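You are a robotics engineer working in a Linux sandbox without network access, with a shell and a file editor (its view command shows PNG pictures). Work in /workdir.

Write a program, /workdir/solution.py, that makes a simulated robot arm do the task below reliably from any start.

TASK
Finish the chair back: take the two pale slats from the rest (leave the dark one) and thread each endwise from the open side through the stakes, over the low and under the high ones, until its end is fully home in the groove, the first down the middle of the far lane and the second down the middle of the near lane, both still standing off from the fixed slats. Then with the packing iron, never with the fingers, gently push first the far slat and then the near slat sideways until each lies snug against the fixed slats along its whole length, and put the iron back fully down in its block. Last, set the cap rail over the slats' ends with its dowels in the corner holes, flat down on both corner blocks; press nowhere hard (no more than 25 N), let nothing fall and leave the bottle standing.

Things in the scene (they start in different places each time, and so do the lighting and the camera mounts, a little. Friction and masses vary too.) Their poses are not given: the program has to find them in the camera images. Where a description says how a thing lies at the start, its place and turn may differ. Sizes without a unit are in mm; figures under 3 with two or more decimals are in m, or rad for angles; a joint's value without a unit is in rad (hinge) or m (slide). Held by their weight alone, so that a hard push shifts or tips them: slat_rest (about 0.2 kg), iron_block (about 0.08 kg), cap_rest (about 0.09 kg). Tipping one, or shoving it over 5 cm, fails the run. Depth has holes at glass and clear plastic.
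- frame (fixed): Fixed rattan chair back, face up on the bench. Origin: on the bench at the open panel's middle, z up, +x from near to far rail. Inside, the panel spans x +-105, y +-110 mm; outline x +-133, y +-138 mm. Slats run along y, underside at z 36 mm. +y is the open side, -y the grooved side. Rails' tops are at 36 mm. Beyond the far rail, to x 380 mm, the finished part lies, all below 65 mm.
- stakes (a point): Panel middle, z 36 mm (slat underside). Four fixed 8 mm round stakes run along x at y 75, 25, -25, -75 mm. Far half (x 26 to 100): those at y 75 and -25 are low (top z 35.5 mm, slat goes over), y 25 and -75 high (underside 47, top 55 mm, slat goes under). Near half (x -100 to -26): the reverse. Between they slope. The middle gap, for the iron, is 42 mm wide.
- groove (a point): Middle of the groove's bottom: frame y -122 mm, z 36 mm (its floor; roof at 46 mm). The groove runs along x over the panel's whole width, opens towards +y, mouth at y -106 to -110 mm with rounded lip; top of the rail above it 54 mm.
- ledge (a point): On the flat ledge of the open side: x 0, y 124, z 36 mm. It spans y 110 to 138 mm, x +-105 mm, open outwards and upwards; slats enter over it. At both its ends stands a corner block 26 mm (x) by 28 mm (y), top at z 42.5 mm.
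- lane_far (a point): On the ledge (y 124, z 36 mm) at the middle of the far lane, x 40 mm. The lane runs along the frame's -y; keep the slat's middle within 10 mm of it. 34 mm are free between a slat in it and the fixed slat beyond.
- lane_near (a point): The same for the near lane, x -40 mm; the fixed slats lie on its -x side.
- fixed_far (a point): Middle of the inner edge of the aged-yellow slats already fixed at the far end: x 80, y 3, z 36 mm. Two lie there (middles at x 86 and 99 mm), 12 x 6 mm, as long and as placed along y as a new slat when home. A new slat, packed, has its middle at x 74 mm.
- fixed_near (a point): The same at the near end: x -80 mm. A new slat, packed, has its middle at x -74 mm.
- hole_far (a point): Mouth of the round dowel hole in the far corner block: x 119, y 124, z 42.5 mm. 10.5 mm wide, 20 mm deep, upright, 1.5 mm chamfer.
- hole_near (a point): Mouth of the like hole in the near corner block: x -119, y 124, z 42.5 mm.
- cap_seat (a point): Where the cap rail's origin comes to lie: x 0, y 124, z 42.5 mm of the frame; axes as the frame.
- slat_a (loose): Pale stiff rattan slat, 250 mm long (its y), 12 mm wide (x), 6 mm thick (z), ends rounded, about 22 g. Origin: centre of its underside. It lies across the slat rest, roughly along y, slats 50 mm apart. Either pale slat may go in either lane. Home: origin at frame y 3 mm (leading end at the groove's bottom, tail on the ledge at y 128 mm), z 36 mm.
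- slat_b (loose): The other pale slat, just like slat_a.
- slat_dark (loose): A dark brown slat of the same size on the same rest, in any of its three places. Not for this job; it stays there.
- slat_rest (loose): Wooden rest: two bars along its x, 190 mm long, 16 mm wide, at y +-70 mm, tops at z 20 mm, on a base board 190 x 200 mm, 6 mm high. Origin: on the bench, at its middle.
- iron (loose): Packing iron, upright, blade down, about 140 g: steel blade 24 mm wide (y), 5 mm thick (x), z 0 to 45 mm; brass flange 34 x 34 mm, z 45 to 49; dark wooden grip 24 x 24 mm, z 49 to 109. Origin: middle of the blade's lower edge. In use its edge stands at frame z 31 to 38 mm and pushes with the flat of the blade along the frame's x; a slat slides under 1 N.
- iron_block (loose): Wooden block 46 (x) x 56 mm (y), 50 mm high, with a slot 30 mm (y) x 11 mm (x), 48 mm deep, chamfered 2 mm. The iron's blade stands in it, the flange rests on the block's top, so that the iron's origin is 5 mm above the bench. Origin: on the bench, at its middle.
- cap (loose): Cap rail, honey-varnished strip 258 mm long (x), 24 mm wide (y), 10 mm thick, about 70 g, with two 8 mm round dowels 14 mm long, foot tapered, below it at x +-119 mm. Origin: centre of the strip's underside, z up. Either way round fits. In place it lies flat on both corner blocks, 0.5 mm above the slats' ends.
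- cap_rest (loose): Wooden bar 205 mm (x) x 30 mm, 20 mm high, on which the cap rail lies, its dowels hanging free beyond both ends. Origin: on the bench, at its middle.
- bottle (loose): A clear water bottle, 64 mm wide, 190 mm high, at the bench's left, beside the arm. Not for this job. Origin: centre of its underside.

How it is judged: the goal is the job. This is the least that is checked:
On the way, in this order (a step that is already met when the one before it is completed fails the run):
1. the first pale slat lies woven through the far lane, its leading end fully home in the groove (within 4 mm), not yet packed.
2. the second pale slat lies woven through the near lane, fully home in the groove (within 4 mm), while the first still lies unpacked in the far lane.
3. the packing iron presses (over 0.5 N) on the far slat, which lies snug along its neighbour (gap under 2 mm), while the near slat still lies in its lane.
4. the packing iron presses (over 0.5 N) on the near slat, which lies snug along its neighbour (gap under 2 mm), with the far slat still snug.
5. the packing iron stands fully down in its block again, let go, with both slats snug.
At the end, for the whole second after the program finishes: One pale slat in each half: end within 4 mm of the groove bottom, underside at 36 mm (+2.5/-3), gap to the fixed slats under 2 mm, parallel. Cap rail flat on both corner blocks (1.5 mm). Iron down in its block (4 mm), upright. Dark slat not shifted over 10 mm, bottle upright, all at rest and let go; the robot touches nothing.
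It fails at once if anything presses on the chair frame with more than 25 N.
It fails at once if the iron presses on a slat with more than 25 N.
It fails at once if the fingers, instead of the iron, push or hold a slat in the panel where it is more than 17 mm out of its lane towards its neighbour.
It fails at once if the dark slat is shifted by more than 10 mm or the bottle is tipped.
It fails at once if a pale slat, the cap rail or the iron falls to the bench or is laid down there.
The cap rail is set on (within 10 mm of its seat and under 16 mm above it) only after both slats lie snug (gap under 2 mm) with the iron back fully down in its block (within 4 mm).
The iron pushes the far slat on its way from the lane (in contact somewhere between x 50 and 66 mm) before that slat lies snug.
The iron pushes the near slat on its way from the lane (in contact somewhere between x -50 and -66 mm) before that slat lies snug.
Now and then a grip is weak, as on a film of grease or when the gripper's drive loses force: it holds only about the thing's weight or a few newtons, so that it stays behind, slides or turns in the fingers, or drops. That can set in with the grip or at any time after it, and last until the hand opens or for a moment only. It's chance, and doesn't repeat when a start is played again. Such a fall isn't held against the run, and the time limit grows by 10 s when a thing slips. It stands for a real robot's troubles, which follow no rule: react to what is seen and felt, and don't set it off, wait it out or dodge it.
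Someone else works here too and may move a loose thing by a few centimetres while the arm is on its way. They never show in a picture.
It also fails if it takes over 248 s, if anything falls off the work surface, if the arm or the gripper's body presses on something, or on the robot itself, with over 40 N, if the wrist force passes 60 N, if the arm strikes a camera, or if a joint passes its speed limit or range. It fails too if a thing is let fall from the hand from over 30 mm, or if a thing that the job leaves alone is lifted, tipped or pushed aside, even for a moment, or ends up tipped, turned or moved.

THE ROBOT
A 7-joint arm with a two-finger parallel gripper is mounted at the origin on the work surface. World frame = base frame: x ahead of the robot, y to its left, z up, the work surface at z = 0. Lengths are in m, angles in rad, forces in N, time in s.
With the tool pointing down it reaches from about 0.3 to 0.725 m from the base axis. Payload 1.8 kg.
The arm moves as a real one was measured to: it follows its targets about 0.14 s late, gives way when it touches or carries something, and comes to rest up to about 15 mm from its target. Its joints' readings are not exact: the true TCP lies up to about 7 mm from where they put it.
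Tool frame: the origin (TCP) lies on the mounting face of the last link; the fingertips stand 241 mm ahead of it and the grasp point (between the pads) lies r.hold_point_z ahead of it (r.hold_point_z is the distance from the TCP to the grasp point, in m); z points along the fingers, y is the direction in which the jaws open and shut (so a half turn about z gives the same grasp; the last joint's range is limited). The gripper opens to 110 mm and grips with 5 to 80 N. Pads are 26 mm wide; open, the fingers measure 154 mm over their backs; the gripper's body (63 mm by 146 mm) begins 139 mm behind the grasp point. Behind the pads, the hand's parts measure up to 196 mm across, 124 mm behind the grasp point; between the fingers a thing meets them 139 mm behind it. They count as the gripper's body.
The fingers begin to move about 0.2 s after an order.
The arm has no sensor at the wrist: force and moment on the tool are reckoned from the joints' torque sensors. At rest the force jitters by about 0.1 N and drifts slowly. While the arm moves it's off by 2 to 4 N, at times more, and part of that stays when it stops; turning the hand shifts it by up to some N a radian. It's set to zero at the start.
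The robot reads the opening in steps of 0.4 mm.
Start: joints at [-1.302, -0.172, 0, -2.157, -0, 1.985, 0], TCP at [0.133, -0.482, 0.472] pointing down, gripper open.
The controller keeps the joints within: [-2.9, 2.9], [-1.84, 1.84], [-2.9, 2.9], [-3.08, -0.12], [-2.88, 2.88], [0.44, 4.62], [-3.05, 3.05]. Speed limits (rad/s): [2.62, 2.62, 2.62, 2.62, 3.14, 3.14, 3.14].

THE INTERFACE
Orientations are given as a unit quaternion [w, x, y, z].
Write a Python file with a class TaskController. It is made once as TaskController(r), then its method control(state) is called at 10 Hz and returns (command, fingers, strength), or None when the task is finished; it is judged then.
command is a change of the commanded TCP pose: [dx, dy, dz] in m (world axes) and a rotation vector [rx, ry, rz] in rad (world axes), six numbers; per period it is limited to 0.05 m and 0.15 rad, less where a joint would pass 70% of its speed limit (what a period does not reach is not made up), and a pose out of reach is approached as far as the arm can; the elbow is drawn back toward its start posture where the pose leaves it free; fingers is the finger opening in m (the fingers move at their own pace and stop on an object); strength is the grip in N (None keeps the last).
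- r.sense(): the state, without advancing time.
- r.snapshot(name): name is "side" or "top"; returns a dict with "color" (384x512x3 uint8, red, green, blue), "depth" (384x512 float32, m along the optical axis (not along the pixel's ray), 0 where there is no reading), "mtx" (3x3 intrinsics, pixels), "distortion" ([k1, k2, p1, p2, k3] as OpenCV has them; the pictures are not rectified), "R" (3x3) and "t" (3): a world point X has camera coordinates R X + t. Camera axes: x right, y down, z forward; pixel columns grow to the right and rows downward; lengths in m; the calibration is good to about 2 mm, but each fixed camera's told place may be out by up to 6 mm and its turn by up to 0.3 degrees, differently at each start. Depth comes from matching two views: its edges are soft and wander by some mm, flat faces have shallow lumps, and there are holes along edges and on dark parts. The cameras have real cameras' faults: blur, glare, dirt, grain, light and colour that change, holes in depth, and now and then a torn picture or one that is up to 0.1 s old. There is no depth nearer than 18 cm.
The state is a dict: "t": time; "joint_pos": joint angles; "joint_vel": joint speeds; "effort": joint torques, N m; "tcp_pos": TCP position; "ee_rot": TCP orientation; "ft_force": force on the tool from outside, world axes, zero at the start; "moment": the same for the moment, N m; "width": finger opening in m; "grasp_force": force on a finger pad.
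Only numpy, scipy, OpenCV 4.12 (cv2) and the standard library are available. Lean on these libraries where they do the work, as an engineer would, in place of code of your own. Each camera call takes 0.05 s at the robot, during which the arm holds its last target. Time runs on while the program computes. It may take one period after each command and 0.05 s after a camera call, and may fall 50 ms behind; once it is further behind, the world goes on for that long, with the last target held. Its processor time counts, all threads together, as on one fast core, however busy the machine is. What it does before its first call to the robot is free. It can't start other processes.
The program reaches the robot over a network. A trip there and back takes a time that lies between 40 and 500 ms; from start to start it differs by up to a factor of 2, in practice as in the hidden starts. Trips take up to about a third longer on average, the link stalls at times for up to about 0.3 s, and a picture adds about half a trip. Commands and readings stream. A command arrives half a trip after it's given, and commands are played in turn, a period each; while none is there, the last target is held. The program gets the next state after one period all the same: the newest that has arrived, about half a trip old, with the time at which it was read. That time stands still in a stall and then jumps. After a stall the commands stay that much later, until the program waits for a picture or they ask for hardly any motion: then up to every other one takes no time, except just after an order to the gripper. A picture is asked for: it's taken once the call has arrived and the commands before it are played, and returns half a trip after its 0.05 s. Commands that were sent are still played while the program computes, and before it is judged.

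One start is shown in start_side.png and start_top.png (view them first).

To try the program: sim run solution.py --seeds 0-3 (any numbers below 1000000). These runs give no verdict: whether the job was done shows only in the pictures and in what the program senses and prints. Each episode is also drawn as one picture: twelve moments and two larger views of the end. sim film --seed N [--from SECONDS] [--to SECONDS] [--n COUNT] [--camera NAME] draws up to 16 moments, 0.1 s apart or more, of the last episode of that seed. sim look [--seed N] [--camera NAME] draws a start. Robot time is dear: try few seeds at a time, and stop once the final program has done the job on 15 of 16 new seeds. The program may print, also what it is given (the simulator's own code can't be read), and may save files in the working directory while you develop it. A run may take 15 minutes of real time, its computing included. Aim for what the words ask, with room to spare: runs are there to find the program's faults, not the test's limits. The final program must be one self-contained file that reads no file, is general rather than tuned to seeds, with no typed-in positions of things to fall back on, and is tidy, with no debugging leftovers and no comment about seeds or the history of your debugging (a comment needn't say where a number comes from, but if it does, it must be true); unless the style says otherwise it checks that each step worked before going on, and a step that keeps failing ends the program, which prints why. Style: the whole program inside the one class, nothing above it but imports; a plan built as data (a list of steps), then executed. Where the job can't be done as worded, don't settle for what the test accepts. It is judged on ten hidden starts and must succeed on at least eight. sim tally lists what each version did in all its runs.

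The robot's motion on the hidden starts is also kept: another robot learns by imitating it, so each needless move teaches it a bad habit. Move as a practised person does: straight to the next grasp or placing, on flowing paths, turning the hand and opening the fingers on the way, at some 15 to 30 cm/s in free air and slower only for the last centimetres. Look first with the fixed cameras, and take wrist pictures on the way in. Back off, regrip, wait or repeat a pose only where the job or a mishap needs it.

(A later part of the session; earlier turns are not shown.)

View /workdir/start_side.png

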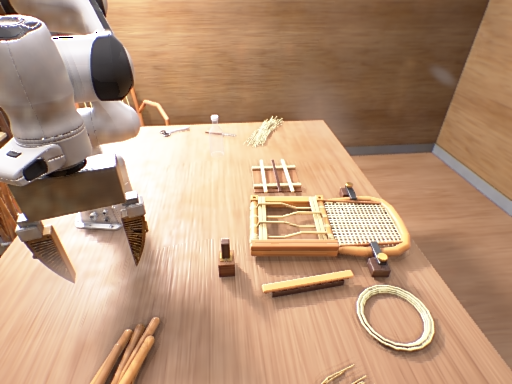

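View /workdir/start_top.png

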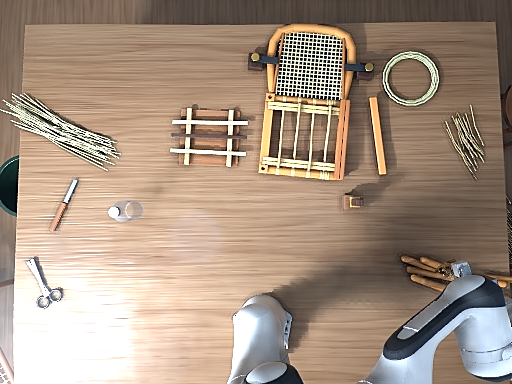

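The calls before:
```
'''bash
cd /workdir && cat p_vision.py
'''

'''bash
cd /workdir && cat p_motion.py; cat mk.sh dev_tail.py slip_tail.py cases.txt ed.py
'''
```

```text
    # ------------------------------------------------------------------ geometry

    @staticmethod
    def pose(x=0.0, y=0.0, z=0.0, yaw=0.0):
        c, s = np.cos(yaw), np.sin(yaw)
        return np.array([[c, -s, 0, x], [s, c, 0, y], [0, 0, 1, z], [0, 0, 0, 1.0]])

    @staticmethod
    def twist(d):
        """The pose given by a shift and a rotation vector."""
        T = np.eye(4)
        T[:3, :3], T[:3, 3] = Rotation.from_rotvec(d[3:]).as_matrix(), d[:3]
        return T

    @classmethod
    def moved(cls, T, d):
        """T shifted, and turned about its own origin, in world axes."""
        out = cls.twist(d) @ T
        out[:3, 3] = T[:3, 3] + d[:3]
        return out

    @staticmethod
    def between(A, B):
        """The d for which moved(A, d) is B."""
        return np.r_[B[:3, 3] - A[:3, 3], Rotation.from_matrix(B[:3, :3] @ A[:3, :3].T).as_rotvec()]

    @staticmethod
    def apply(T, points):
        return np.asarray(points) @ T[:3, :3].T + T[:3, 3]

    @staticmethod
    def yaw_of(T):
        return np.arctan2(T[1, 0], T[0, 0])

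    def kinematics(self, q):
        """Pose and Jacobian of the TCP."""
        T, axes, origins = np.eye(4), [], []
        for (a, d, s), angle in zip(self.LINKS, q):
            c, ct, st = 1 - abs(s), np.cos(angle), np.sin(angle)
            T = T @ np.array([[ct, -st, 0, a], [st * c, ct * c, -s, -s * d],
                              [st * s, ct * s, c, c * d], [0, 0, 0, 1]])
            axes.append(T[:3, 2])
            origins.append(T[:3, 3])
        return T, np.vstack([np.cross(axes, T[:3, 3] - origins).T, np.transpose(axes)])

    def tips(self, q=None):
        """Best estimate of the fingertips' true pose: x across the jaws, z up the fingers."""
        q = self.state["joint_pos"] if q is None else q
        return self.kinematics(q + self.joint_error)[0] @ self.TIPS

    def where(self, name):
        """World pose of a thing; a held thing is stored relative to the fingertips."""
        if name == "hand":
            return self.tips()
        return self.tips() @ self.T[name] if name == self.held else self.T[name]

    # ------------------------------------------------------------------ estimation
    # One Kalman filter holds both cameras' poses, the things' poses and the joints' offsets.

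    def slot(self, name):
        i = 6 * self.BODIES.index(name)
        return slice(i, i + (7 if name == "hand" else 6))

    def assume(self, name, T, sigma):
        """Start a body's estimate afresh; sigma is in the body's own axes."""
        s = self.slot(name)
        self.T[name] = T
        self.P[s, :] = self.P[:, s] = 0
        self.P[s, s] = np.diag(np.square(sigma))

    def rows(self, name, X, g):
        """How g . X changes with the filter's state, for world points X fixed to a body."""
        H = np.zeros((len(X), len(self.P)))
        if name != "hand":
            T = self.where(name)
            H[:, self.slot(name)] = np.c_[g @ T[:3, :3], np.cross(X - T[:3, 3], g) @ T[:3, :3]]
        if name in ("hand", self.held):
            T, J = self.kinematics(self.state["joint_pos"] + self.joint_error)
            H[:, self.slot("hand")] = np.c_[g, np.cross(X - T[:3, 3], g)] @ J
        return H

    def update(self, H, residual, sigma):
        """Kalman update that plays down outliers. Columns of H beyond the state's are passing biases of unit size."""
        n = len(self.P)
        PH, noise = block_diag(self.P, np.eye(H.shape[1] - n)) @ H.T, sigma ** 2 * np.ones(len(H))
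        S = H @ PH
        for _ in range(4):
            factor = cho_factor(S + np.diag(noise))
            step = PH @ cho_solve(factor, residual)
            noise = sigma ** 2 * (1 + ((residual - H @ step) / .6) ** 2)
        self.P = self.P - PH[:n] @ cho_solve(factor, PH[:n].T)
        self.P = (self.P + self.P.T) / 2
        self.joint_error = self.joint_error + step[self.slot("hand")]
        for name in self.T:
            self.T[name] = self.T[name] @ self.twist(step[self.slot(name)])

    # ------------------------------------------------------------------ cameras

    def look(self):
        for camera in self.CAMERAS:
            view = self.views[camera] = self.r.snapshot(camera)
            view["image"] = view["color"].astype(np.float32)
            depth = np.where(view["depth"] > 0, view["depth"], 9).astype(np.float32)
            view["nearest"] = cv2.erode(cv2.medianBlur(depth, 3), np.ones((3, 3)))
            if camera not in self.rays:
                self.level(camera)
        self.heights = None
        self.state = self.r.sense()

    def level(self, camera):
        """Enter a camera in the filter; the bench's plane corrects its height and tilt."""
        view = self.views[camera]
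        v, u = np.indices(view["depth"].shape, dtype=float)
        flat = cv2.undistortPoints(np.dstack([u, v]).reshape(-1, 1, 2), view["mtx"], view["distortion"])
        self.rays[camera] = np.dstack([flat.reshape(*u.shape, 2), np.ones(u.shape)])
        T = np.eye(4)
        T[:3, :3], T[:3, 3] = view["R"], view["t"]
        self.assume(camera, inv(T), [.004] * 3 + [.003] * 3)
        X = self.cloud(camera)[::7]
        X = X[(abs(X[:, 2]) < .025) & (abs(X[:, 0] - .52) < .38) & (abs(X[:, 1]) < .6)]
        A, keep = np.c_[X[:, :2], np.ones(len(X))], np.ones(len(X), bool)
        for limit in (.012, .008, .008, .008):
            plane = np.linalg.lstsq(A[keep], X[keep, 2], rcond=None)[0]
            keep = abs(A @ plane - X[:, 2]) < limit
        X = np.array([[x, y, plane @ (x, y, 1)] for x in (.2, .9) for y in (-.6, .6)])
        self.update(self.rows(camera, X, np.tile(self.UP, (4, 1))), -X[:, 2], .001)

    def cloud(self, camera):
        depth = self.views[camera]["depth"]
        return self.apply(self.T[camera], self.rays[camera][depth > 0] * depth[depth > 0, None])

    def project(self, camera, X):
        """Pixels of world points, their derivatives by the points, and the points' depths."""
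        view, T = self.views[camera], inv(self.T[camera])
        local = self.apply(T, X)
        uv, d = cv2.projectPoints(local.reshape(-1, 3), np.zeros(3), np.zeros(3), view["mtx"], view["distortion"])
        shape = local.shape[:-1]
        return uv.reshape(*shape, 2), (d[:, 3:6] @ T[:3, :3]).reshape(*shape, 2, 3), local[..., 2]

    def colours(self, camera, uv):
        flat = uv.reshape(len(uv), -1, 2).astype(np.float32)
        out = cv2.remap(self.views[camera]["image"], flat, None, cv2.INTER_CUBIC, borderMode=cv2.BORDER_REPLICATE)
        return out.reshape(*uv.shape[:-1], 3)

    # ------------------------------------------------------------------ rough poses, from depth

    def height_map(self):
        """Heights over the bench from both cameras, and how well each cell is seen."""
        if self.heights is None:
            total, count = np.zeros((2, *self.GRID), np.float32)
            for camera, weight in (("top", 1.0), ("side", .5)):
                X = self.cloud(camera)
                X = X[(X[:, 2] > -.015) & (X[:, 2] < .135)]
                h = self.apply(inv(self.tips()), X)
                X = X[(h[:, 2] < -.008) | (abs(h[:, 1]) > .04) | (abs(h[:, 0]) > .08)]
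                cell = np.rint((X[:, :2] - self.CORNER) / self.CELL).astype(int)
                inside = ((cell >= 0) & (cell < self.GRID)).all(1)
                i = np.ravel_multi_index(cell[inside].T, self.GRID)
                total += weight * np.bincount(i, X[inside, 2], total.size).reshape(self.GRID)
                count += weight * np.bincount(i, None, total.size).reshape(self.GRID)
            total, count = (cv2.GaussianBlur(a, (0, 0), .6) for a in (total, count))
            self.heights = 1000 * total / (count + 1e-6), np.minimum(count / .15, 1)
        return self.heights

    def find(self, kind, yaws, near=None, radius=.07, extra=()):
        """The pose at which a relief fits the height map best, and the misfit in mm."""
        parts = np.array([*self.RELIEFS[kind], *extra], float)
        half = int(np.hypot(abs(parts[:, :2]).max(), abs(parts[:, 2:4]).max()) / 1000 / self.CELL) + 1
        height, seen = (np.pad(a, half) for a in self.height_map())
        low, high = np.zeros(2, int), np.array(self.GRID)
        if near is not None:
            centre = np.clip((near[:2, 3] - self.CORNER) / self.CELL, low, high)
            low, high = (np.clip(centre + s * radius / self.CELL, low, high).astype(int) for s in (-1, 1))
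        height, seen = (a[low[0]:high[0] + 2 * half, low[1]:high[1] + 2 * half] for a in (height, seen))
        layers = np.dstack([seen * height ** 2 + (1 - seen) * self.UNSEEN ** 2, seen * height, seen])
        gx, gy = np.mgrid[-half:half + 1, -half:half + 1] * self.CELL * 1000
        best = (None, np.inf)
        for yaw in yaws:
            x, y = np.cos(yaw) * gx + np.sin(yaw) * gy, np.cos(yaw) * gy - np.sin(yaw) * gx
            relief, mask = np.zeros((2, *gx.shape))
            for x0, x1, y0, y1, z in parts:
                cover = np.clip(np.minimum(np.minimum(x - x0, x1 - x), np.minimum(y - y0, y1 - y)) / 12 + .5, 0, 1)
                relief += cover * (z - relief)
                mask = np.maximum(mask, cover)
            kernel = np.dstack([mask, -2 * mask * relief, mask * relief ** 2]) / mask.sum()
            cost = cv2.matchTemplate(layers.astype(np.float32), kernel.astype(np.float32), cv2.TM_CCORR)
            value, _, (j, i), _ = cv2.minMaxLoc(cost)
            if value < best[1]:
                best = self.pose(*((low + (i, j)) * self.CELL + self.CORNER), 0, yaw), value
        return best[0], np.sqrt(max(best[1], 0))

    # ------------------------------------------------------------------ exact poses, from outlines

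    @staticmethod
    def beam(a, b, u=(0, 0, 0), v=(0, 0, 0), tone=0, rounded=False, step=25):
        """Pieces of a bar from a to b with half-sections u and v, in mm; without u and v, of one edge.

        tone is +1 for a bar paler than what lies behind it, -1 for a darker one, 0 if unknown.
        """
        a, b, u, v = np.array([a, b, u, v]) / 1000
        turn = np.arange(8) * np.pi / 4
        ring = np.c_[np.cos(turn), np.sin(turn)]
        section = (ring if rounded else ring.round()) @ [u, v]
        n = max(1, round(norm(b - a) * 1000 / step))
        return [(a + (b - a) * (i + .5) / n, (b - a) / n, section, side, tone, n)
                for i in range(n) for side in ((1, -1) if section.any() else (1,))]

    def box(self, eye, centre, size, tone=0, step=25):
        """Pieces of those edges of a box that face the eye; the tone applies to its silhouette."""
        half, out = np.diag(size) / 2, []
        for k, s, t in product(range(3), (1, -1), (1, -1)):
            middle = centre + s * half[k - 1] + t * half[k - 2]
            facing = int((eye - middle)[k - 1] * s > 0) + int((eye - middle)[k - 2] * t > 0)
            broad = min(abs(eye[j]) / norm(eye) * size[i] for i, j in ((k - 1, k - 2), (k - 2, k - 1))) > 5
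            if size[k] > 8 and (facing == 1 or facing == 2 and broad):
                along = .9 * half[k] * np.sign(np.cross(half[k], middle - centre) @ (middle - eye))
                out += self.beam(middle - along, middle + along, tone=tone * (facing == 1), step=step)
        return out

    def solid(self, eye, boxes, step):
        """Pieces of the edges of some boxes (centre, size, tone) that none of the boxes hides."""
        pieces = [piece for box in boxes for piece in self.box(eye, *box, step)]
        X = np.array([piece[0] for piece in pieces]) * 1000
        rays = X[:, None] + np.arange(2, 120, 2)[:, None] * (eye - X)[:, None] / norm(eye)
        hidden = np.any([(abs(rays - c) < np.array(size) / 2).all(2).any(1) for c, size, _ in boxes], 0)
        return [piece for piece, h in zip(pieces, hidden) if not h]

    def outline(self, name, camera):
        eye = 1000 * self.apply(inv(self.where(name)), self.T[camera][:3, 3])
        beam, out = self.beam, []
        if name == "frame":
            shade = 1.2 if camera == "side" else 0   # from the side, a stake's lower part is dark
            for s in (1, -1):
                for i, y in enumerate((75, 25, -25, -75)):
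                    z = (51 if (i % 2 == 1) == (s == 1) else 31.5) + shade
                    out += beam((28 * s, y, z), (72 * s, y, z), (0, 4, 0), (0, 0, 4), 1, True)
                out += beam((80 * s, -95, 39), (80 * s, 105, 39), tone=-s, step=33)
                out += beam((119 * s, 122, 42), (119 * s, 126, 42), (5.5, 0, 0), tone=-1)
                out += beam((117 * s, 124, 42), (121 * s, 124, 42), (0, 5.5, 0), tone=-1)
                out += beam((92.5 * s, -75, 42), (92.5 * s, 125, 42), (2.5, 0, 0), tone=-1, step=50)
                out += beam((132.5 * s, 112, 42), (132.5 * s, 136, 42))
                out += beam((130.5 * s, -134, 53), (130.5 * s, -112, 53))
            out += beam((-125, -122, 53.5), (125, -122, 53.5), (0, 2.5, 0), (0, 0, 2.5), -1, True, 60)
            out += beam((-75, 110, 35), (75, 110, 35), step=40) + beam((-100, 138, 35.5), (100, 138, 35.5), step=40)
        elif name == "hand":
            gap = self.state["width"] * 500
            for piece in self.box(eye, *self.BODY, step=18):
                x, _, z = 1000 * piece[0] - self.BODY[0]
                by_wrist, by_finger = z > 30 and x < 35, z < -30 and abs(abs(x) - gap - 27) < 21 and abs(x) < 70
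                out += [] if by_wrist or by_finger or camera == "top" and x < 50 else [piece]
            if camera == "top":
                pass
            elif abs(eye[1]) > abs(eye[0]):
                for ((z0, t0), (z1, t1)), s in product(zip(self.FINGER, self.FINGER[1:]), (1, -1)):
                    both = beam((s * (gap + t0), 0, z0), (s * (gap + t1), 0, z1), (0, 13, 0), tone=-1)
                    out += [piece for piece in both if piece[3] == -s * np.sign(eye[1])]
            else:
                for (z0, t0), (z1, t1) in zip(self.FINGER[1:], self.FINGER[2:]):
                    s = np.sign(eye[0])
                    out += beam((s * (gap + t0 / 2), 0, z0), (s * (gap + t1 / 2), 0, z1), (0, 13, 0), ((t0 + t1) / 4, 0, 0), -1)
        elif name == "rest":
            for y in (70, -70):
                out += beam((-90, y, 20), (90, y, 20), (0, 8, 0), tone=1, step=45)
        elif name == "iron":
            foot = ((0, 0, 22.5), (5, 24, 45), 0) if self.held == name else ((0, 0, 20), (46, 56, 50), 0)
            out += self.solid(eye, [((0, 0, 79), (24, 24, 60), -1), ((0, 0, 47), (34, 34, 4), 1), foot], 18)
        elif name == "block":
            out += self.box(eye, (0, 0, 25), (46, 56, 50), 0, 18)
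            out += beam((0, -12, 49), (0, 12, 49), (6.5, 0, 0), tone=-1, step=12)
        elif name == "cap":
            out += self.box(eye, (0, 0, 5), (257, 23.5, 9), 1, 30)
        else:
            out += self.box(eye, (0, 0, 3), (12, 250, 6), -1 if name == "dark" else 1)
        return out

    def edges(self, name, camera, reach):
        """For each visible piece of a body's outline: filter rows, and edge strength across the piece."""
< truncated lines 278-287 >
...], order=0)
        visible = (length > .25 * norm(along, axis=1) * norm(slope[:, 0], axis=1)) & (nearest > depth - .07)
        if name != "hand":
            visible &= ~self.behind_fingers(camera, X)
        offsets = np.arange(-reach, reach + .1, self.SUBPIXEL)
        samples = (uv[:, None, None] + offsets[:, None, None] * normal[:, None, None]
                   + np.linspace(-.42, .42, 7)[:, None] * tangent[:, None, None])
        profile = self.colours(camera, samples).mean(2)
        rise = ndimage.gaussian_filter1d(profile, .45 / self.SUBPIXEL, axis=1, order=1, mode="nearest") / self.SUBPIXEL
        hue = (1, .3, -.9) if name == "cap" else (.2, .5, .3)
        strength = norm(rise, axis=2) * np.where(tone[:, None] * (rise @ hue) > 0, .1, 1)
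        g = np.einsum("ni,nij->nj", normal, slope)
        own = np.c_[g @ T[:3, :3], np.cross(X - T[:3, 3], g) @ T[:3, :3]]
        H = self.rows(name, X, g) - self.rows(camera, X, g)
        strength /= strength + 4 + .3 * np.percentile(strength, 90) + np.median(strength)
        return [a[visible] for a in (H, own, strength, count, np.c_[uv, normal], np.sign(rise.sum(2)), tone, centre)]

    def behind_fingers(self, camera, X):
        """Which of the points a finger hides from the camera."""
        ray = self.T[camera][:3, 3] - X
        ray /= norm(ray, axis=1, keepdims=True)
        h = self.apply(inv(self.tips()), X[:, None] + np.arange(0, .2, .004)[:, None] * ray[:, None])
        out = abs(h[..., 0]) - self.state["width"] / 2
        back = np.interp(h[..., 2], *np.transpose(self.FINGER) / 1000)
        return ((h[..., 2] > -.003) & (abs(h[..., 1]) < .017) & (out > -.004) & (out < back + .004)).any(1)

    def match(self, name, cameras, span):
        """Search +-span (body axes) for the shift that lays the outline on most edges.

        Returns the shift, the share of the outline found, and filter rows, residuals and sigmas.
        """
        distance = min(norm(self.where(name)[:3, 3] - self.T[c][:3, 3]) for c in cameras)
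        reach = np.ceil((norm(span[:3]) + (.05 if name in ("iron", "block") else .15) * max(span[3:])) * 320 / distance + 2)
        seen = [self.edges(name, c, reach) for c in cameras]
        H, own, strength, count, _, brighter, tone, centre = map(np.concatenate, zip(*seen))
        if len(H) < 4:
            return np.zeros(6), 0.0, (H[:0], np.zeros(0), np.zeros(0))
        peaks = strength * (strength == ndimage.maximum_filter1d(strength, 3, axis=1))
        peaks[:, [0, -1]] = 0
        bell = np.exp(-.5 * (np.arange(-8, 9) * self.SUBPIXEL / .7) ** 2)
        merit = np.max([b * np.roll(np.pad(peaks, ((0, 0), (8, 8))), k - 8, 1) for k, b in enumerate(bell)], 0)[:, 8:-8]
        steps = np.ceil(np.array(span) * abs(own).max(0) / .7).astype(int)
        shifts = np.stack(np.meshgrid(*[np.linspace(-s, s, 2 * n + 1) for s, n in zip(span, steps)]), -1).reshape(-1, 6)
        index = np.clip(np.rint((shifts @ own.T + reach) / self.SUBPIXEL), 0, merit.shape[1] - 1).astype(int)
        every, weight = np.arange(len(H)), count ** -.35
        votes, first = merit[every, index] * weight / weight.sum(), every < len(seen[0][0])
        cost = .005 * ((shifts / (np.array(span) + 1e-9)) ** 2).sum(1)
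        # The cameras may still disagree a little, so each has its own shift, at a price for the difference.
        a, b = votes @ first - cost, votes @ ~first - cost
        good = np.unique([np.argsort(v)[-60:] for v in (a, b, a + b)])
        pairs = a[good, None] + b[good] - .035 * squareform(pdist(shifts[good] @ own.T, "sqeuclidean")) / len(H)
        best = good[list(np.unravel_index(pairs.argmax(), pairs.shape))]
        away = (np.arange(merit.shape[1]) - np.where(first, *index[best])[:, None]) * self.SUBPIXEL
        near = peaks * np.exp(-.5 * (away / .9) ** 2)
        k = np.clip(near.argmax(1), 1, merit.shape[1] - 2)
        left, mid, right = (strength[every, k + d] for d in (-1, 0, 1))
        residual = (k + .5 * (right - left) / np.maximum(2 * mid - left - right, 1e-9)) * self.SUBPIXEL - reach
        hit = near.max(1) > .17
        sigma = np.sqrt(.15 ** 2 + .1 ** 2 * count) / np.maximum(mid, .1)
        # In each camera, bright areas bloom over their edges and a body may look a little thick or thin.
        biases = .3 * np.c_[brighter[every, k], abs(tone)]
        H = np.c_[H, biases * first[:, None], biases * ~first[:, None]]
        self.dbg = own[hit], centre[hit], first[hit]
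        return shifts[best].mean(0), pairs.max(), (H[hit], residual[hit], sigma[hit])

    def best(self, name, guesses, span):
        """The best score and pose of a body's outline around any of some rough poses."""
        tried = []
        for self.T[name] in guesses:
            shift, score, _ = self.match(name, self.CAMERAS, span)
            tried.append((score, self.T[name] @ self.twist(shift)))
        return max(tried, key=lambda t: t[0])

    def fit(self, name, guesses, span, sigma):
        """Enter a body in the filter where its outline fits best; returns the share of the outline found."""
        self.assume(name, self.best(name, guesses, span)[1], sigma)
        _, score, measured = self.match(name, self.CAMERAS, np.minimum(span, [.004] * 3 + [.015] * 3))
        if score > self.FOUND:
            self.update(*measured)
        return score

    # ------------------------------------------------------------------ the things

    def see_hand(self):
        """Correct the cameras and the joints' offsets by where the hand shows."""
        facing = abs(self.tips()[0, 0]) > .7
        for camera, span in (("side", (.012 * facing, .012 * (not facing), .012)), ("top", (.006, .006, 0))):
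            _, score, measured = self.match("hand", [camera], (*span, 0, 0, 0))
            if score > self.CLEAR:
                self.update(*measured)

    def see_frame(self):
        rough, _ = self.find("frame", np.radians(np.arange(-24, 25, 6)))
        rough, _ = self.find("frame", self.yaw_of(rough) + np.radians(np.arange(-4, 5)), rough, .02)
        self.T["frame"] = rough
        shift, _, _ = self.match("frame", ["top"], (.012, .012, 0, 0, 0, .04))
        self.assume("frame", rough @ self.twist(shift), (.03, .03, 0, 0, 0, .1))
        matches = [self.match("frame", [c], (.016, .016, 0, 0, 0, .02)) for c in self.CAMERAS]
        score = min(m[1] for m in matches)
        if score > self.FOUND:
            self.update(*map(np.concatenate, zip(*[m[2] for m in matches])))
        return score

    def see_rest(self, only=None):
        """Find the slat rest and the pale slats that are still on it."""
        slats = [(1000 * x - 6, 1000 * x + 6, -125, 125, 24) for x in self.places.values() or (.05, 0, -.05)]
        last = self.T["rest"] if self.places else None
        yaws = np.arange(-.8, .81, .1) if last is None else self.yaw_of(last) + np.arange(-.4, .41, .1)
        rough, _ = self.find("rest", yaws, last, extra=slats)
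        rough, misfit = self.find("rest", self.yaw_of(rough) + np.arange(-.06, .07, .02), rough, .02, slats)
        if not self.places:
            dark = min((.05, 0, -.05), key=lambda x: self.paleness(rough @ self.pose(x, 0, .02)))
            self.places = dict(zip(self.LANES, [x for x in (.05, 0, -.05) if x != dark]), dark=dark)
        scores = [self.fit(name, [rough @ self.pose(x, 0, .02)], self.SLAT_SPAN, self.LYING)
                  for name, x in self.places.items() if name != "dark" and only in (None, name)]
        self.fit("rest", [rough], (0, .008, 0, 0, 0, .04), (.003, .004, 0, 0, 0, .03))
        self.note("   rest", misfit, np.array(scores) * 100, None if last is None else self.between(last, self.T["rest"]) * 1e3)
        return min(scores)

    def paleness(self, place):
        """How much the slat at a place looks pale rather than dark."""
        self.T["far"] = self.T["dark"] = place
        shift, score, _ = self.match("far", self.CAMERAS, self.SLAT_SPAN)
        spine = self.apply(place @ self.twist(shift), np.linspace((0, -.11, .006), (0, .11, .006), 30))
        light = [np.median(self.colours(c, self.project(c, spine)[0]).mean(1)) for c in self.CAMERAS]
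        return score - self.match("dark", self.CAMERAS, self.SLAT_SPAN)[1] + np.log(np.maximum(light, 1)).sum()

    def lay(self, name, T):
        """The pose in which a slat comes to lie on whatever is under it."""
        flat = self.pose(*T[:2, 3], 0, np.arctan2(-T[0, 1], T[1, 1]))
        y = np.linspace(-.123, .123, 84)
        spine, ground = self.apply(flat, np.outer(y, (0, 1, 0))), np.zeros(len(y))
        others = [(1000 * x - 10, 1000 * x + 10, -125, 125, 26) for n, x in self.places.items() if n != name]
        for base, parts in (("rest", self.RELIEFS["rest"] + others), ("frame", [(-133, 133, -138, 138, 36)])):
            u, v, _ = 1000 * self.apply(inv(self.T[base]), spine).T
            for x0, x1, y0, y1, z in parts:
                ground = np.maximum(ground, z / 1000 * ((x0 < u) & (u < x1) & (y0 < v) & (v < y1)))
        slope = (ground[42:] - ground[:42, None]) / (y[42:] - y[:42, None])
        middle = ground[42:] - slope * y[42:]
        return flat @ self.twist([0, 0, middle.max(), np.arctan(slope.flat[middle.argmax()]), 0, 0])

    def search_slat(self, name):
        """Look for a pale slat around where it was last known: across its length first, then along it."""
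        def trial(T, span):
            self.T[name] = self.lay(name, T)
            shift, score, _ = self.match(name, self.CAMERAS, span)
            T = self.T[name] = self.lay(name, self.T[name] @ self.twist(shift))
            on_rest, (x, y, _) = inv(self.T["rest"]) @ T, self.place(name)
            other = any(abs(on_rest[0, 3] - at) < .012 and abs(on_rest[1, 0]) < .1
                        for n, at in self.places.items() if n != name)
            fixed = y < .12 and abs(x - self.LANES[name]) > .03
            return score * (not other and not fixed) - .5 * norm((T - last)[:2, 3]), T

        last = self.T[name]
        _, best = max((trial(last @ self.pose(x, yaw=yaw), (.011, 0, 0, 0, 0, .07))
                       for x in np.linspace(-.06, .06, 7) for yaw in np.linspace(-.39, .39, 7)), key=lambda t: t[0])
        _, best = max((trial(best @ self.pose(y=y), (.004, .016, 0, 0, 0, .03))
                       for y in np.linspace(-.09, .09, 7)), key=lambda t: t[0])
        self.note("   search", _, self.between(last, best) * 1e3)
        return self.fit(name, [best], (.003, .004, 0, 0, 0, .02), (.01, .01, .001, .01, .001, .1))

    def droop(self, name):
        """The angle by which the held slat hangs down, from the depth points in its plane above the rest."""
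        X = np.vstack([self.cloud(camera) for camera in self.CAMERAS])
        X = X[(X[:, 2] > .03) & (self.apply(inv(self.T["frame"]), X)[:, 1] > .15)]
        X[:, 2] *= 1.13                         # so thin a thing shows that much too low
        x, y, z = self.apply(inv(self.tips()), X).T
        on = (abs(x) < .012) & (y < -.07) & (y > self.T[name][1, 3] - .12) & (z < .025)
        self.note("   droop", on.sum(), np.percentile(np.arctan2(.005 - z[on], -y[on]), 25) if on.sum() > 20 else 1)
        return np.percentile(np.arctan2(.005 - z[on], -y[on]), 25) if on.sum() > 20 else np.pi / 2

    def see_again(self, name):
        """Check that a thing is where it was; if someone has moved it, find it anew."""
        last = self.T[name]
        if name == "cap":
            guesses, span = [self.find_cap(last)], self.CAP_SPAN
        else:
            guesses, span = [last @ self.pose(yaw=yaw) for yaw in (-.26, 0, .26)], (.05, .05, 0, 0, 0, .13)
        close = (.004, .004, 0, 0, 0, span[5] / 2)
        _, found = self.best(name, guesses, span)
        (score, found), (still, _) = self.best(name, [found], close), self.best(name, [last], close)
        self.note("   again", name, still, score, self.between(last, found) * 1e3)
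        self.T[name] = last
        if score < still + .02 or (abs(self.between(last, found)) < np.add(close, .001)).all():
            return still
        self.astray.add(name)
        return self.fit(name, [found], close, self.LYING)

    def see_held(self):
        """Find how far the iron has slid, or the cap rail has slid and turned, in the fingers."""
        name, last, close = self.held, self.T[self.held], (.003, .003, .003, 0, 0, 0)
        if name == "iron":
            guesses, span = [self.above(last, -.017)], (0, 0, .022, 0, 0, 0)
        else:
            guesses = [last @ self.twist([0, 0, 0, 0, turn, 0]) for turn in np.linspace(-.3, .3, 7)]
            span = (.012, .002, .003, 0, .05, 0)
        _, found = self.best(name, guesses, span)
        (score, _), (still, _) = self.best(name, [found], close), self.best(name, [last], close)
        self.note("   held", name, still, score, self.between(last, found) * 1e3)
        self.T[name] = found if score > still + .05 else last

    def present(self, name):
        """Whether the depth points over the iron's or the cap rail's place reach as high as its top."""
        dx, dy, top, margin = (.016, .016, .105, .01) if name == "iron" else (.12, .012, .0105, .006)
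        x, y, z = self.apply(inv(self.T[name]), np.vstack([self.cloud(camera) for camera in self.CAMERAS])).T
        z = z[(abs(x) < dx) & (abs(y) < dy) & (z < self.place("hand", name)[2] - .004)]
        self.note("   top", name, len(z), np.percentile(z, 85) if len(z) > 10 else -1)
        return len(z) > 10 and abs(np.percentile(z, 85) - top) < margin

    def see_iron(self):
        """The iron is the only thing on the bench with a top about 11 cm high."""
        height, seen = self.height_map()
        tall = cv2.GaussianBlur(((height > 85) & (height < 125)) * seen, (0, 0), 2.5)
        x, y = np.array(np.unravel_index(tall.argmax(), self.GRID)) * self.CELL + self.CORNER
        guesses = [self.pose(x, y, .005, yaw) for yaw in np.linspace(-.65, .65, 5)]
        return self.fit("iron", guesses, (.012, .012, 0, 0, 0, .17), self.LYING)

    def find_cap(self, near=None):
        yaws = np.arange(-1.5, 1.6, .1) if near is None else self.yaw_of(near) + np.arange(-.5, .51, .1)
        rough, _ = self.find("cap", yaws, near)
        rough, _ = self.find("cap", self.yaw_of(rough) + np.arange(-.06, .07, .02), rough, .02)
        return self.above(rough, .02)

    def see_cap(self):
        return self.fit("cap", [self.find_cap()], self.CAP_SPAN, self.LYING)

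    def cap_seated(self):
        """Whether the cap rail shows flat in its seat, rather than up on one dowel or both."""
        seat, close = self.T["frame"] @ self.pose(*self.SEAT), (.003, .002, .002, 0, .01, 0)
        perched = [seat @ self.twist([0, 0, z, 0, tilt, 0]) for z, tilt in ((.014, 0), (.007, .058), (.007, -.058))]
        (up, T), (down, _) = self.best("cap", perched, close), self.best("cap", [seat], close)
        self.note("   seated", down, up)
        self.T["cap"] = seat if down > up - .03 else T
        return down > up - .03 and self.present("cap")
```

```text

    # ------------------------------------------------------------------ motion

    def servo(self, goal, following=None, free=None):
        """One period: the command that takes the fingertips to a pose, with lag, friction and load made up for.

        A model arm follows the goals exactly, and the command leads it by as much as the servo's springs
        must stretch to do the same. The real arm's remaining error is summed into a trim.
        """
        dt = self.PERIOD
        before, now, after = (T @ inv(self.TIPS) for T in (self.goal, goal, goal if following is None else following))
        self.goal, self.recent = goal, [goal] + self.recent[:int(self.lag) + 4]
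        self.track(free)
        T, J = self.kinematics(self.model + self.joint_error)
        inverse, elbow = np.linalg.pinv(J), null_space(J)[:, 0]
        wanted = self.moved(goal, self.trim) @ inv(self.TIPS)
        step = inverse @ self.between(T, wanted)
        step += inverse @ self.between(self.kinematics(self.model + self.joint_error + step)[0], wanted)
        change = inverse @ (self.between(now, after) - self.between(before, now)) / dt
        softness = inv(self.JOINT_SPRING + J.T @ self.TOOL_SPRING @ J)
        damper = self.JOINT_DAMPER + J.T @ self.TOOL_DAMPER @ J
        load = (self.BIAS + self.BIAS_SLOPE * self.model[0] + J[2] * self.WEIGHTS.get(self.held, 0)
                + (self.JOINT_INERTIA + self.TOOL_MASS * J[:3].T @ J[:3]) @ change / dt)

        def outcome(swing):
            turn = step + swing * elbow
            sliding = np.clip(self.sliding + turn / self.BREAKAWAY, -1, 1)
            torque = load + .95 * self.FRICTION * sliding + damper @ (turn / dt + change / 2)
            return self.model + turn, sliding, self.model + turn + softness @ torque

        # The robot draws its elbow back on its own; the model arm swings its elbow to match.
        drawn = -self.ELBOW_PULL * elbow[2] * self.target[2]
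        swing = brentq(lambda s: elbow @ (outcome(s)[2] - self.target) - drawn, -3, 3, xtol=1e-7)
        self.model, self.sliding, self.target = outcome(swing)
        self.postures = np.vstack([self.model, self.postures[:-1]])
        command = self.between(self.commanded, self.kinematics(self.target)[0])
        command /= max(1, norm(command[:3]) / .049, norm(command[3:]) / .145, abs(inverse @ command).max() / .16)
        self.commanded = self.moved(self.commanded, command)
        return command

    def track(self, free):
        """Compare the newest reading with the goals of about one trip ago, and update the trim and the model's elbow.

        The trim is left alone along the direction `free`, and altogether during a contact.
        """
        now = self.tips()
        recent = np.array([self.between(now, goal) for goal in self.recent])
        ages = self.lag + np.arange(-.5, 3, .05)
        errors = np.transpose([np.interp(ages, np.arange(len(recent)), column) for column in recent.T])
        self.error = errors[norm(errors * self.LEVER, axis=1).argmin()]
        if self.fresh and self.pressing < 2:
            elbow = null_space(self.kinematics(self.model)[1])[:, 0]
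            drift = .2 * elbow * (elbow @ (self.state["joint_pos"] - self.postures[round(self.lag) - 1]))
            self.model, self.target, self.postures = self.model + drift, self.target + drift, self.postures + drift
            error = self.error.copy()
            if free is not None:
                error[:3] -= free * (free @ error[:3])
            speed = norm((recent[0] - recent[-1]) * self.LEVER) / len(recent) / self.PERIOD
            gain, limit = .45 / (self.lag + 1.5) / (1 + (speed / .09) ** 2), .012 / self.LEVER
            self.trim = np.clip(self.trim + gain * error, -limit, limit)

    def relax(self):
        """Take the present reading as the goal, which ends any pressing."""
        self.goal, self.recent, self.pressing = self.tips(), [], 0.0
        wanted = self.moved(self.goal, self.trim) @ inv(self.TIPS)
        for _ in range(3):
            T, J = self.kinematics(self.model + self.joint_error)
            self.model = self.model + np.linalg.pinv(J) @ self.between(T, wanted)

    def sweep(self, end, speed):
        """Legs to a pose; a long way swings round the arm's base, and comes down late."""
        start = self.leaving[-1][0] if self.leaving else self.goal
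        (r0, r1), (a0, a1) = (f([complex(*T[:2, 3]) for T in (start, end)]) for f in (np.abs, np.angle))
        if abs(a1 - a0) < 1.2:
            return [(end, speed)]
        whole, legs = self.between(start, end), []
        for u in np.linspace(0, 1, 11)[1:]:
            T = self.moved(start, whole * (0, 0, u * u, u, u, u))
            r, a = r0 + u * (r1 - r0), a0 + u * (a1 - a0)
            T[:2, 3] = r * np.cos(a), r * np.sin(a)
            legs.append((T, speed))
        return legs

    def path(self, legs, blend):
        """Pairs of this and the next period's pose along legs (pose, speed), with corners, start and stop rounded."""
        start = self.moved(self.tips(self.model), -self.trim)
        self.recent = [start @ inv(self.goal) @ T for T in self.recent]   # the filter may have shifted the arm
        self.goal, points, times = start, [np.zeros(6)], [0.0]
        for T, speed in legs:
            self.require(.25 < norm((T @ inv(self.TIPS))[:2, 3]) < .79, "the place is out of the arm's reach")
            points.append(self.between(start, T))
            d = points[-1] - points[-2]
            times.append(times[-1] + max(norm(d[:3]) / speed, norm(d[3:]) / self.TURN_RATE, .01))
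        window = np.hanning(round(blend / self.PERIOD) + 2)[1:-1]
        t = np.arange(2 - len(window), times[-1] / self.PERIOD + len(window)) * self.PERIOD
        smooth = [np.convolve(np.interp(t, times, c), window / window.sum(), "valid") for c in np.transpose(points)]
        goals = [self.moved(start, d) for d in np.transpose(smooth)]
        return list(zip(goals, goals[1:] + goals[-1:]))

    def move(self, *legs, blend=.6):
        """Move through free air; stop on meeting anything."""
        rest = self.state["ft_force"]
        for i, pair in enumerate(self.path(legs, blend)):
            yield self.servo(*pair)
            self.mind_grip()
            if i <= self.lag + 2:
                rest = self.state["ft_force"]
            self.require(norm(self.state["ft_force"] - rest) < 12, "the hand met something on its way")

    def settle(self, within=.001):
        for _ in range(10):
            yield self.servo(self.goal)
            self.mind_grip()
            close = norm(self.between(self.tips(), self.goal) * self.LEVER) < within
            if close and abs(self.state["joint_vel"][1::2]).max() < 10 * within:
                break

    def feel(self, direction, force, *legs, blend=.5):
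        """Move along the legs until something resists in a direction with a force; True if it did."""
        pairs, calm, stopped = self.path(legs, blend), [], False
        for i, pair in enumerate(pairs + pairs[-1:] * int(self.lag + 2)):
            yield self.servo(*pair, direction)
            self.mind_grip()
            against = -direction @ self.state["ft_force"]
            if i <= self.lag + 1:
                calm = [against]
            self.pressing = against - np.median(calm[-15:])
            if self.pressing < 2 or self.tip_speed(direction) > .012:
                calm.append(against)
            stopped = self.pressing > force + (4 if self.tip_speed(direction) > .008 else 0)
            if stopped:
                break
        self.relax()
        return stopped

    def tip_speed(self, direction):
        T, J = self.kinematics(self.state["joint_pos"])
        v = J @ self.state["joint_vel"]
        return direction @ (v[:3] + np.cross(v[3:], T[:3, :3] @ self.TIPS[:3, 3]))

    def fingers(self, opening):
        """Order the fingers, and stay until they have opened, or closed on something."""
        self.opening, start = opening, self.state["t"]
        while self.state["t"] < start + 1.5:
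            yield self.servo(self.goal)
            if abs(self.state["width"] - opening) < .003 or not opening and self.state["grasp_force"] > .8 * self.strength:
                break
cat p_head.py p_task.py p_vision.py p_motion.py > full.py; cat full.py dev_tail.py > dev.py; grep -v -e 'self.note(' -e 'self.dbg' full.py > solution.py

import pickle, traceback
np.set_printoptions(precision=1,suppress=True,linewidth=200)
Base=TaskController
class Rec:
    def __init__(s,r): s.r=r; s.pics=[]; s.hold_point_z=r.hold_point_z
    def sense(s): return s.r.sense()
    def snapshot(s,c):
        v=s.r.snapshot(c); s.pics.append((c,dict(v))); return v
class TaskController(Base):
    def __init__(s,r):
        s.log=[];s.looks=[];s.push=0
        Base.__init__(s,Rec(r))
    def note(s,*a): print('%5.1f'%s.state['t'],*['%.3g'%x if isinstance(x,(float,np.floating)) else x for x in a])
    def rel(self, name, base="frame"):
        return self.between(np.eye(4), inv(self.where(base)) @ self.where(name)) * 1e3
    def look(s):
        Base.look(s)
        s.looks.append(dict(pics=dict(s.r.pics[-2:]),state=s.state,T=dict(s.T),P=s.P.copy(),je=s.joint_error.copy(),held=s.held))
    def see_hand(s):
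        a=s.tips();o=Base.see_hand(s);return o
    def control(s,st):
        try: o=Base.control(s,st)
        except Exception: traceback.print_exc(); print(traceback.format_exc()); o=None
        s.log.append(dict(st=st,goal=s.goal,tips=s.tips(),err=s.error,trim=s.trim,push=s.pressing,cmd=s.commanded,model=s.model,target=s.target,held=s.held))
        if o is None:
            f='d/r_%d.pkl'%int(abs(s.r.pics[0][1]['t'][0])*1e6);print(f)
            pickle.dump((s.log,s.looks,s.T,s.joint_error),open(f,'wb'))
        return o
Dev=TaskController
CASES=eval(open('cases.txt').read())
class TaskController(Dev):
    t0=None;done=False
    def control(s,st):
        o=Dev.control(s,st)
        if o is None: return o
        name,delay,dur,w=CASES[int(abs(s.r.pics[0][1]['t'][0])*1e6)]
        if s.t0 is None and s.held==name: s.t0=st['t']
        if s.t0 and not s.done and st['t']>s.t0+delay:
            if st['t']>s.t0+delay+dur or o[1]>0: s.done=True
            else: return o[0],w,5
        return o
{2678:('iron',.7,.5,.03),13408:('iron',1.2,.5,.03),28616:('iron',1.7,.5,.03),10683:('iron',4,99,.0245),6912:('cap',.5,.5,.03),3809:('cap',1.2,.5,.03),17060:('cap',1.5,.5,.03),5954:('cap',2.8,.5,.03)}
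def sub(f,a,b):
    s=open(f).read();assert s.count(a)==1,(s.count(a),a);open(f,'w').write(s.replace(a,b))
def func(f,name,new):
    import re
    s=open(f).read();m=re.search(r'    def %s\(.*?(?=\n    def |\n    @|\n    # ---|\Z)'%name,s,re.S);assert m,name
    open(f,'w').write(s[:m.start()]+new.strip('\n')+'\n'+s[m.end():] if new else s[:m.start()]+s[m.end()+1:])
```

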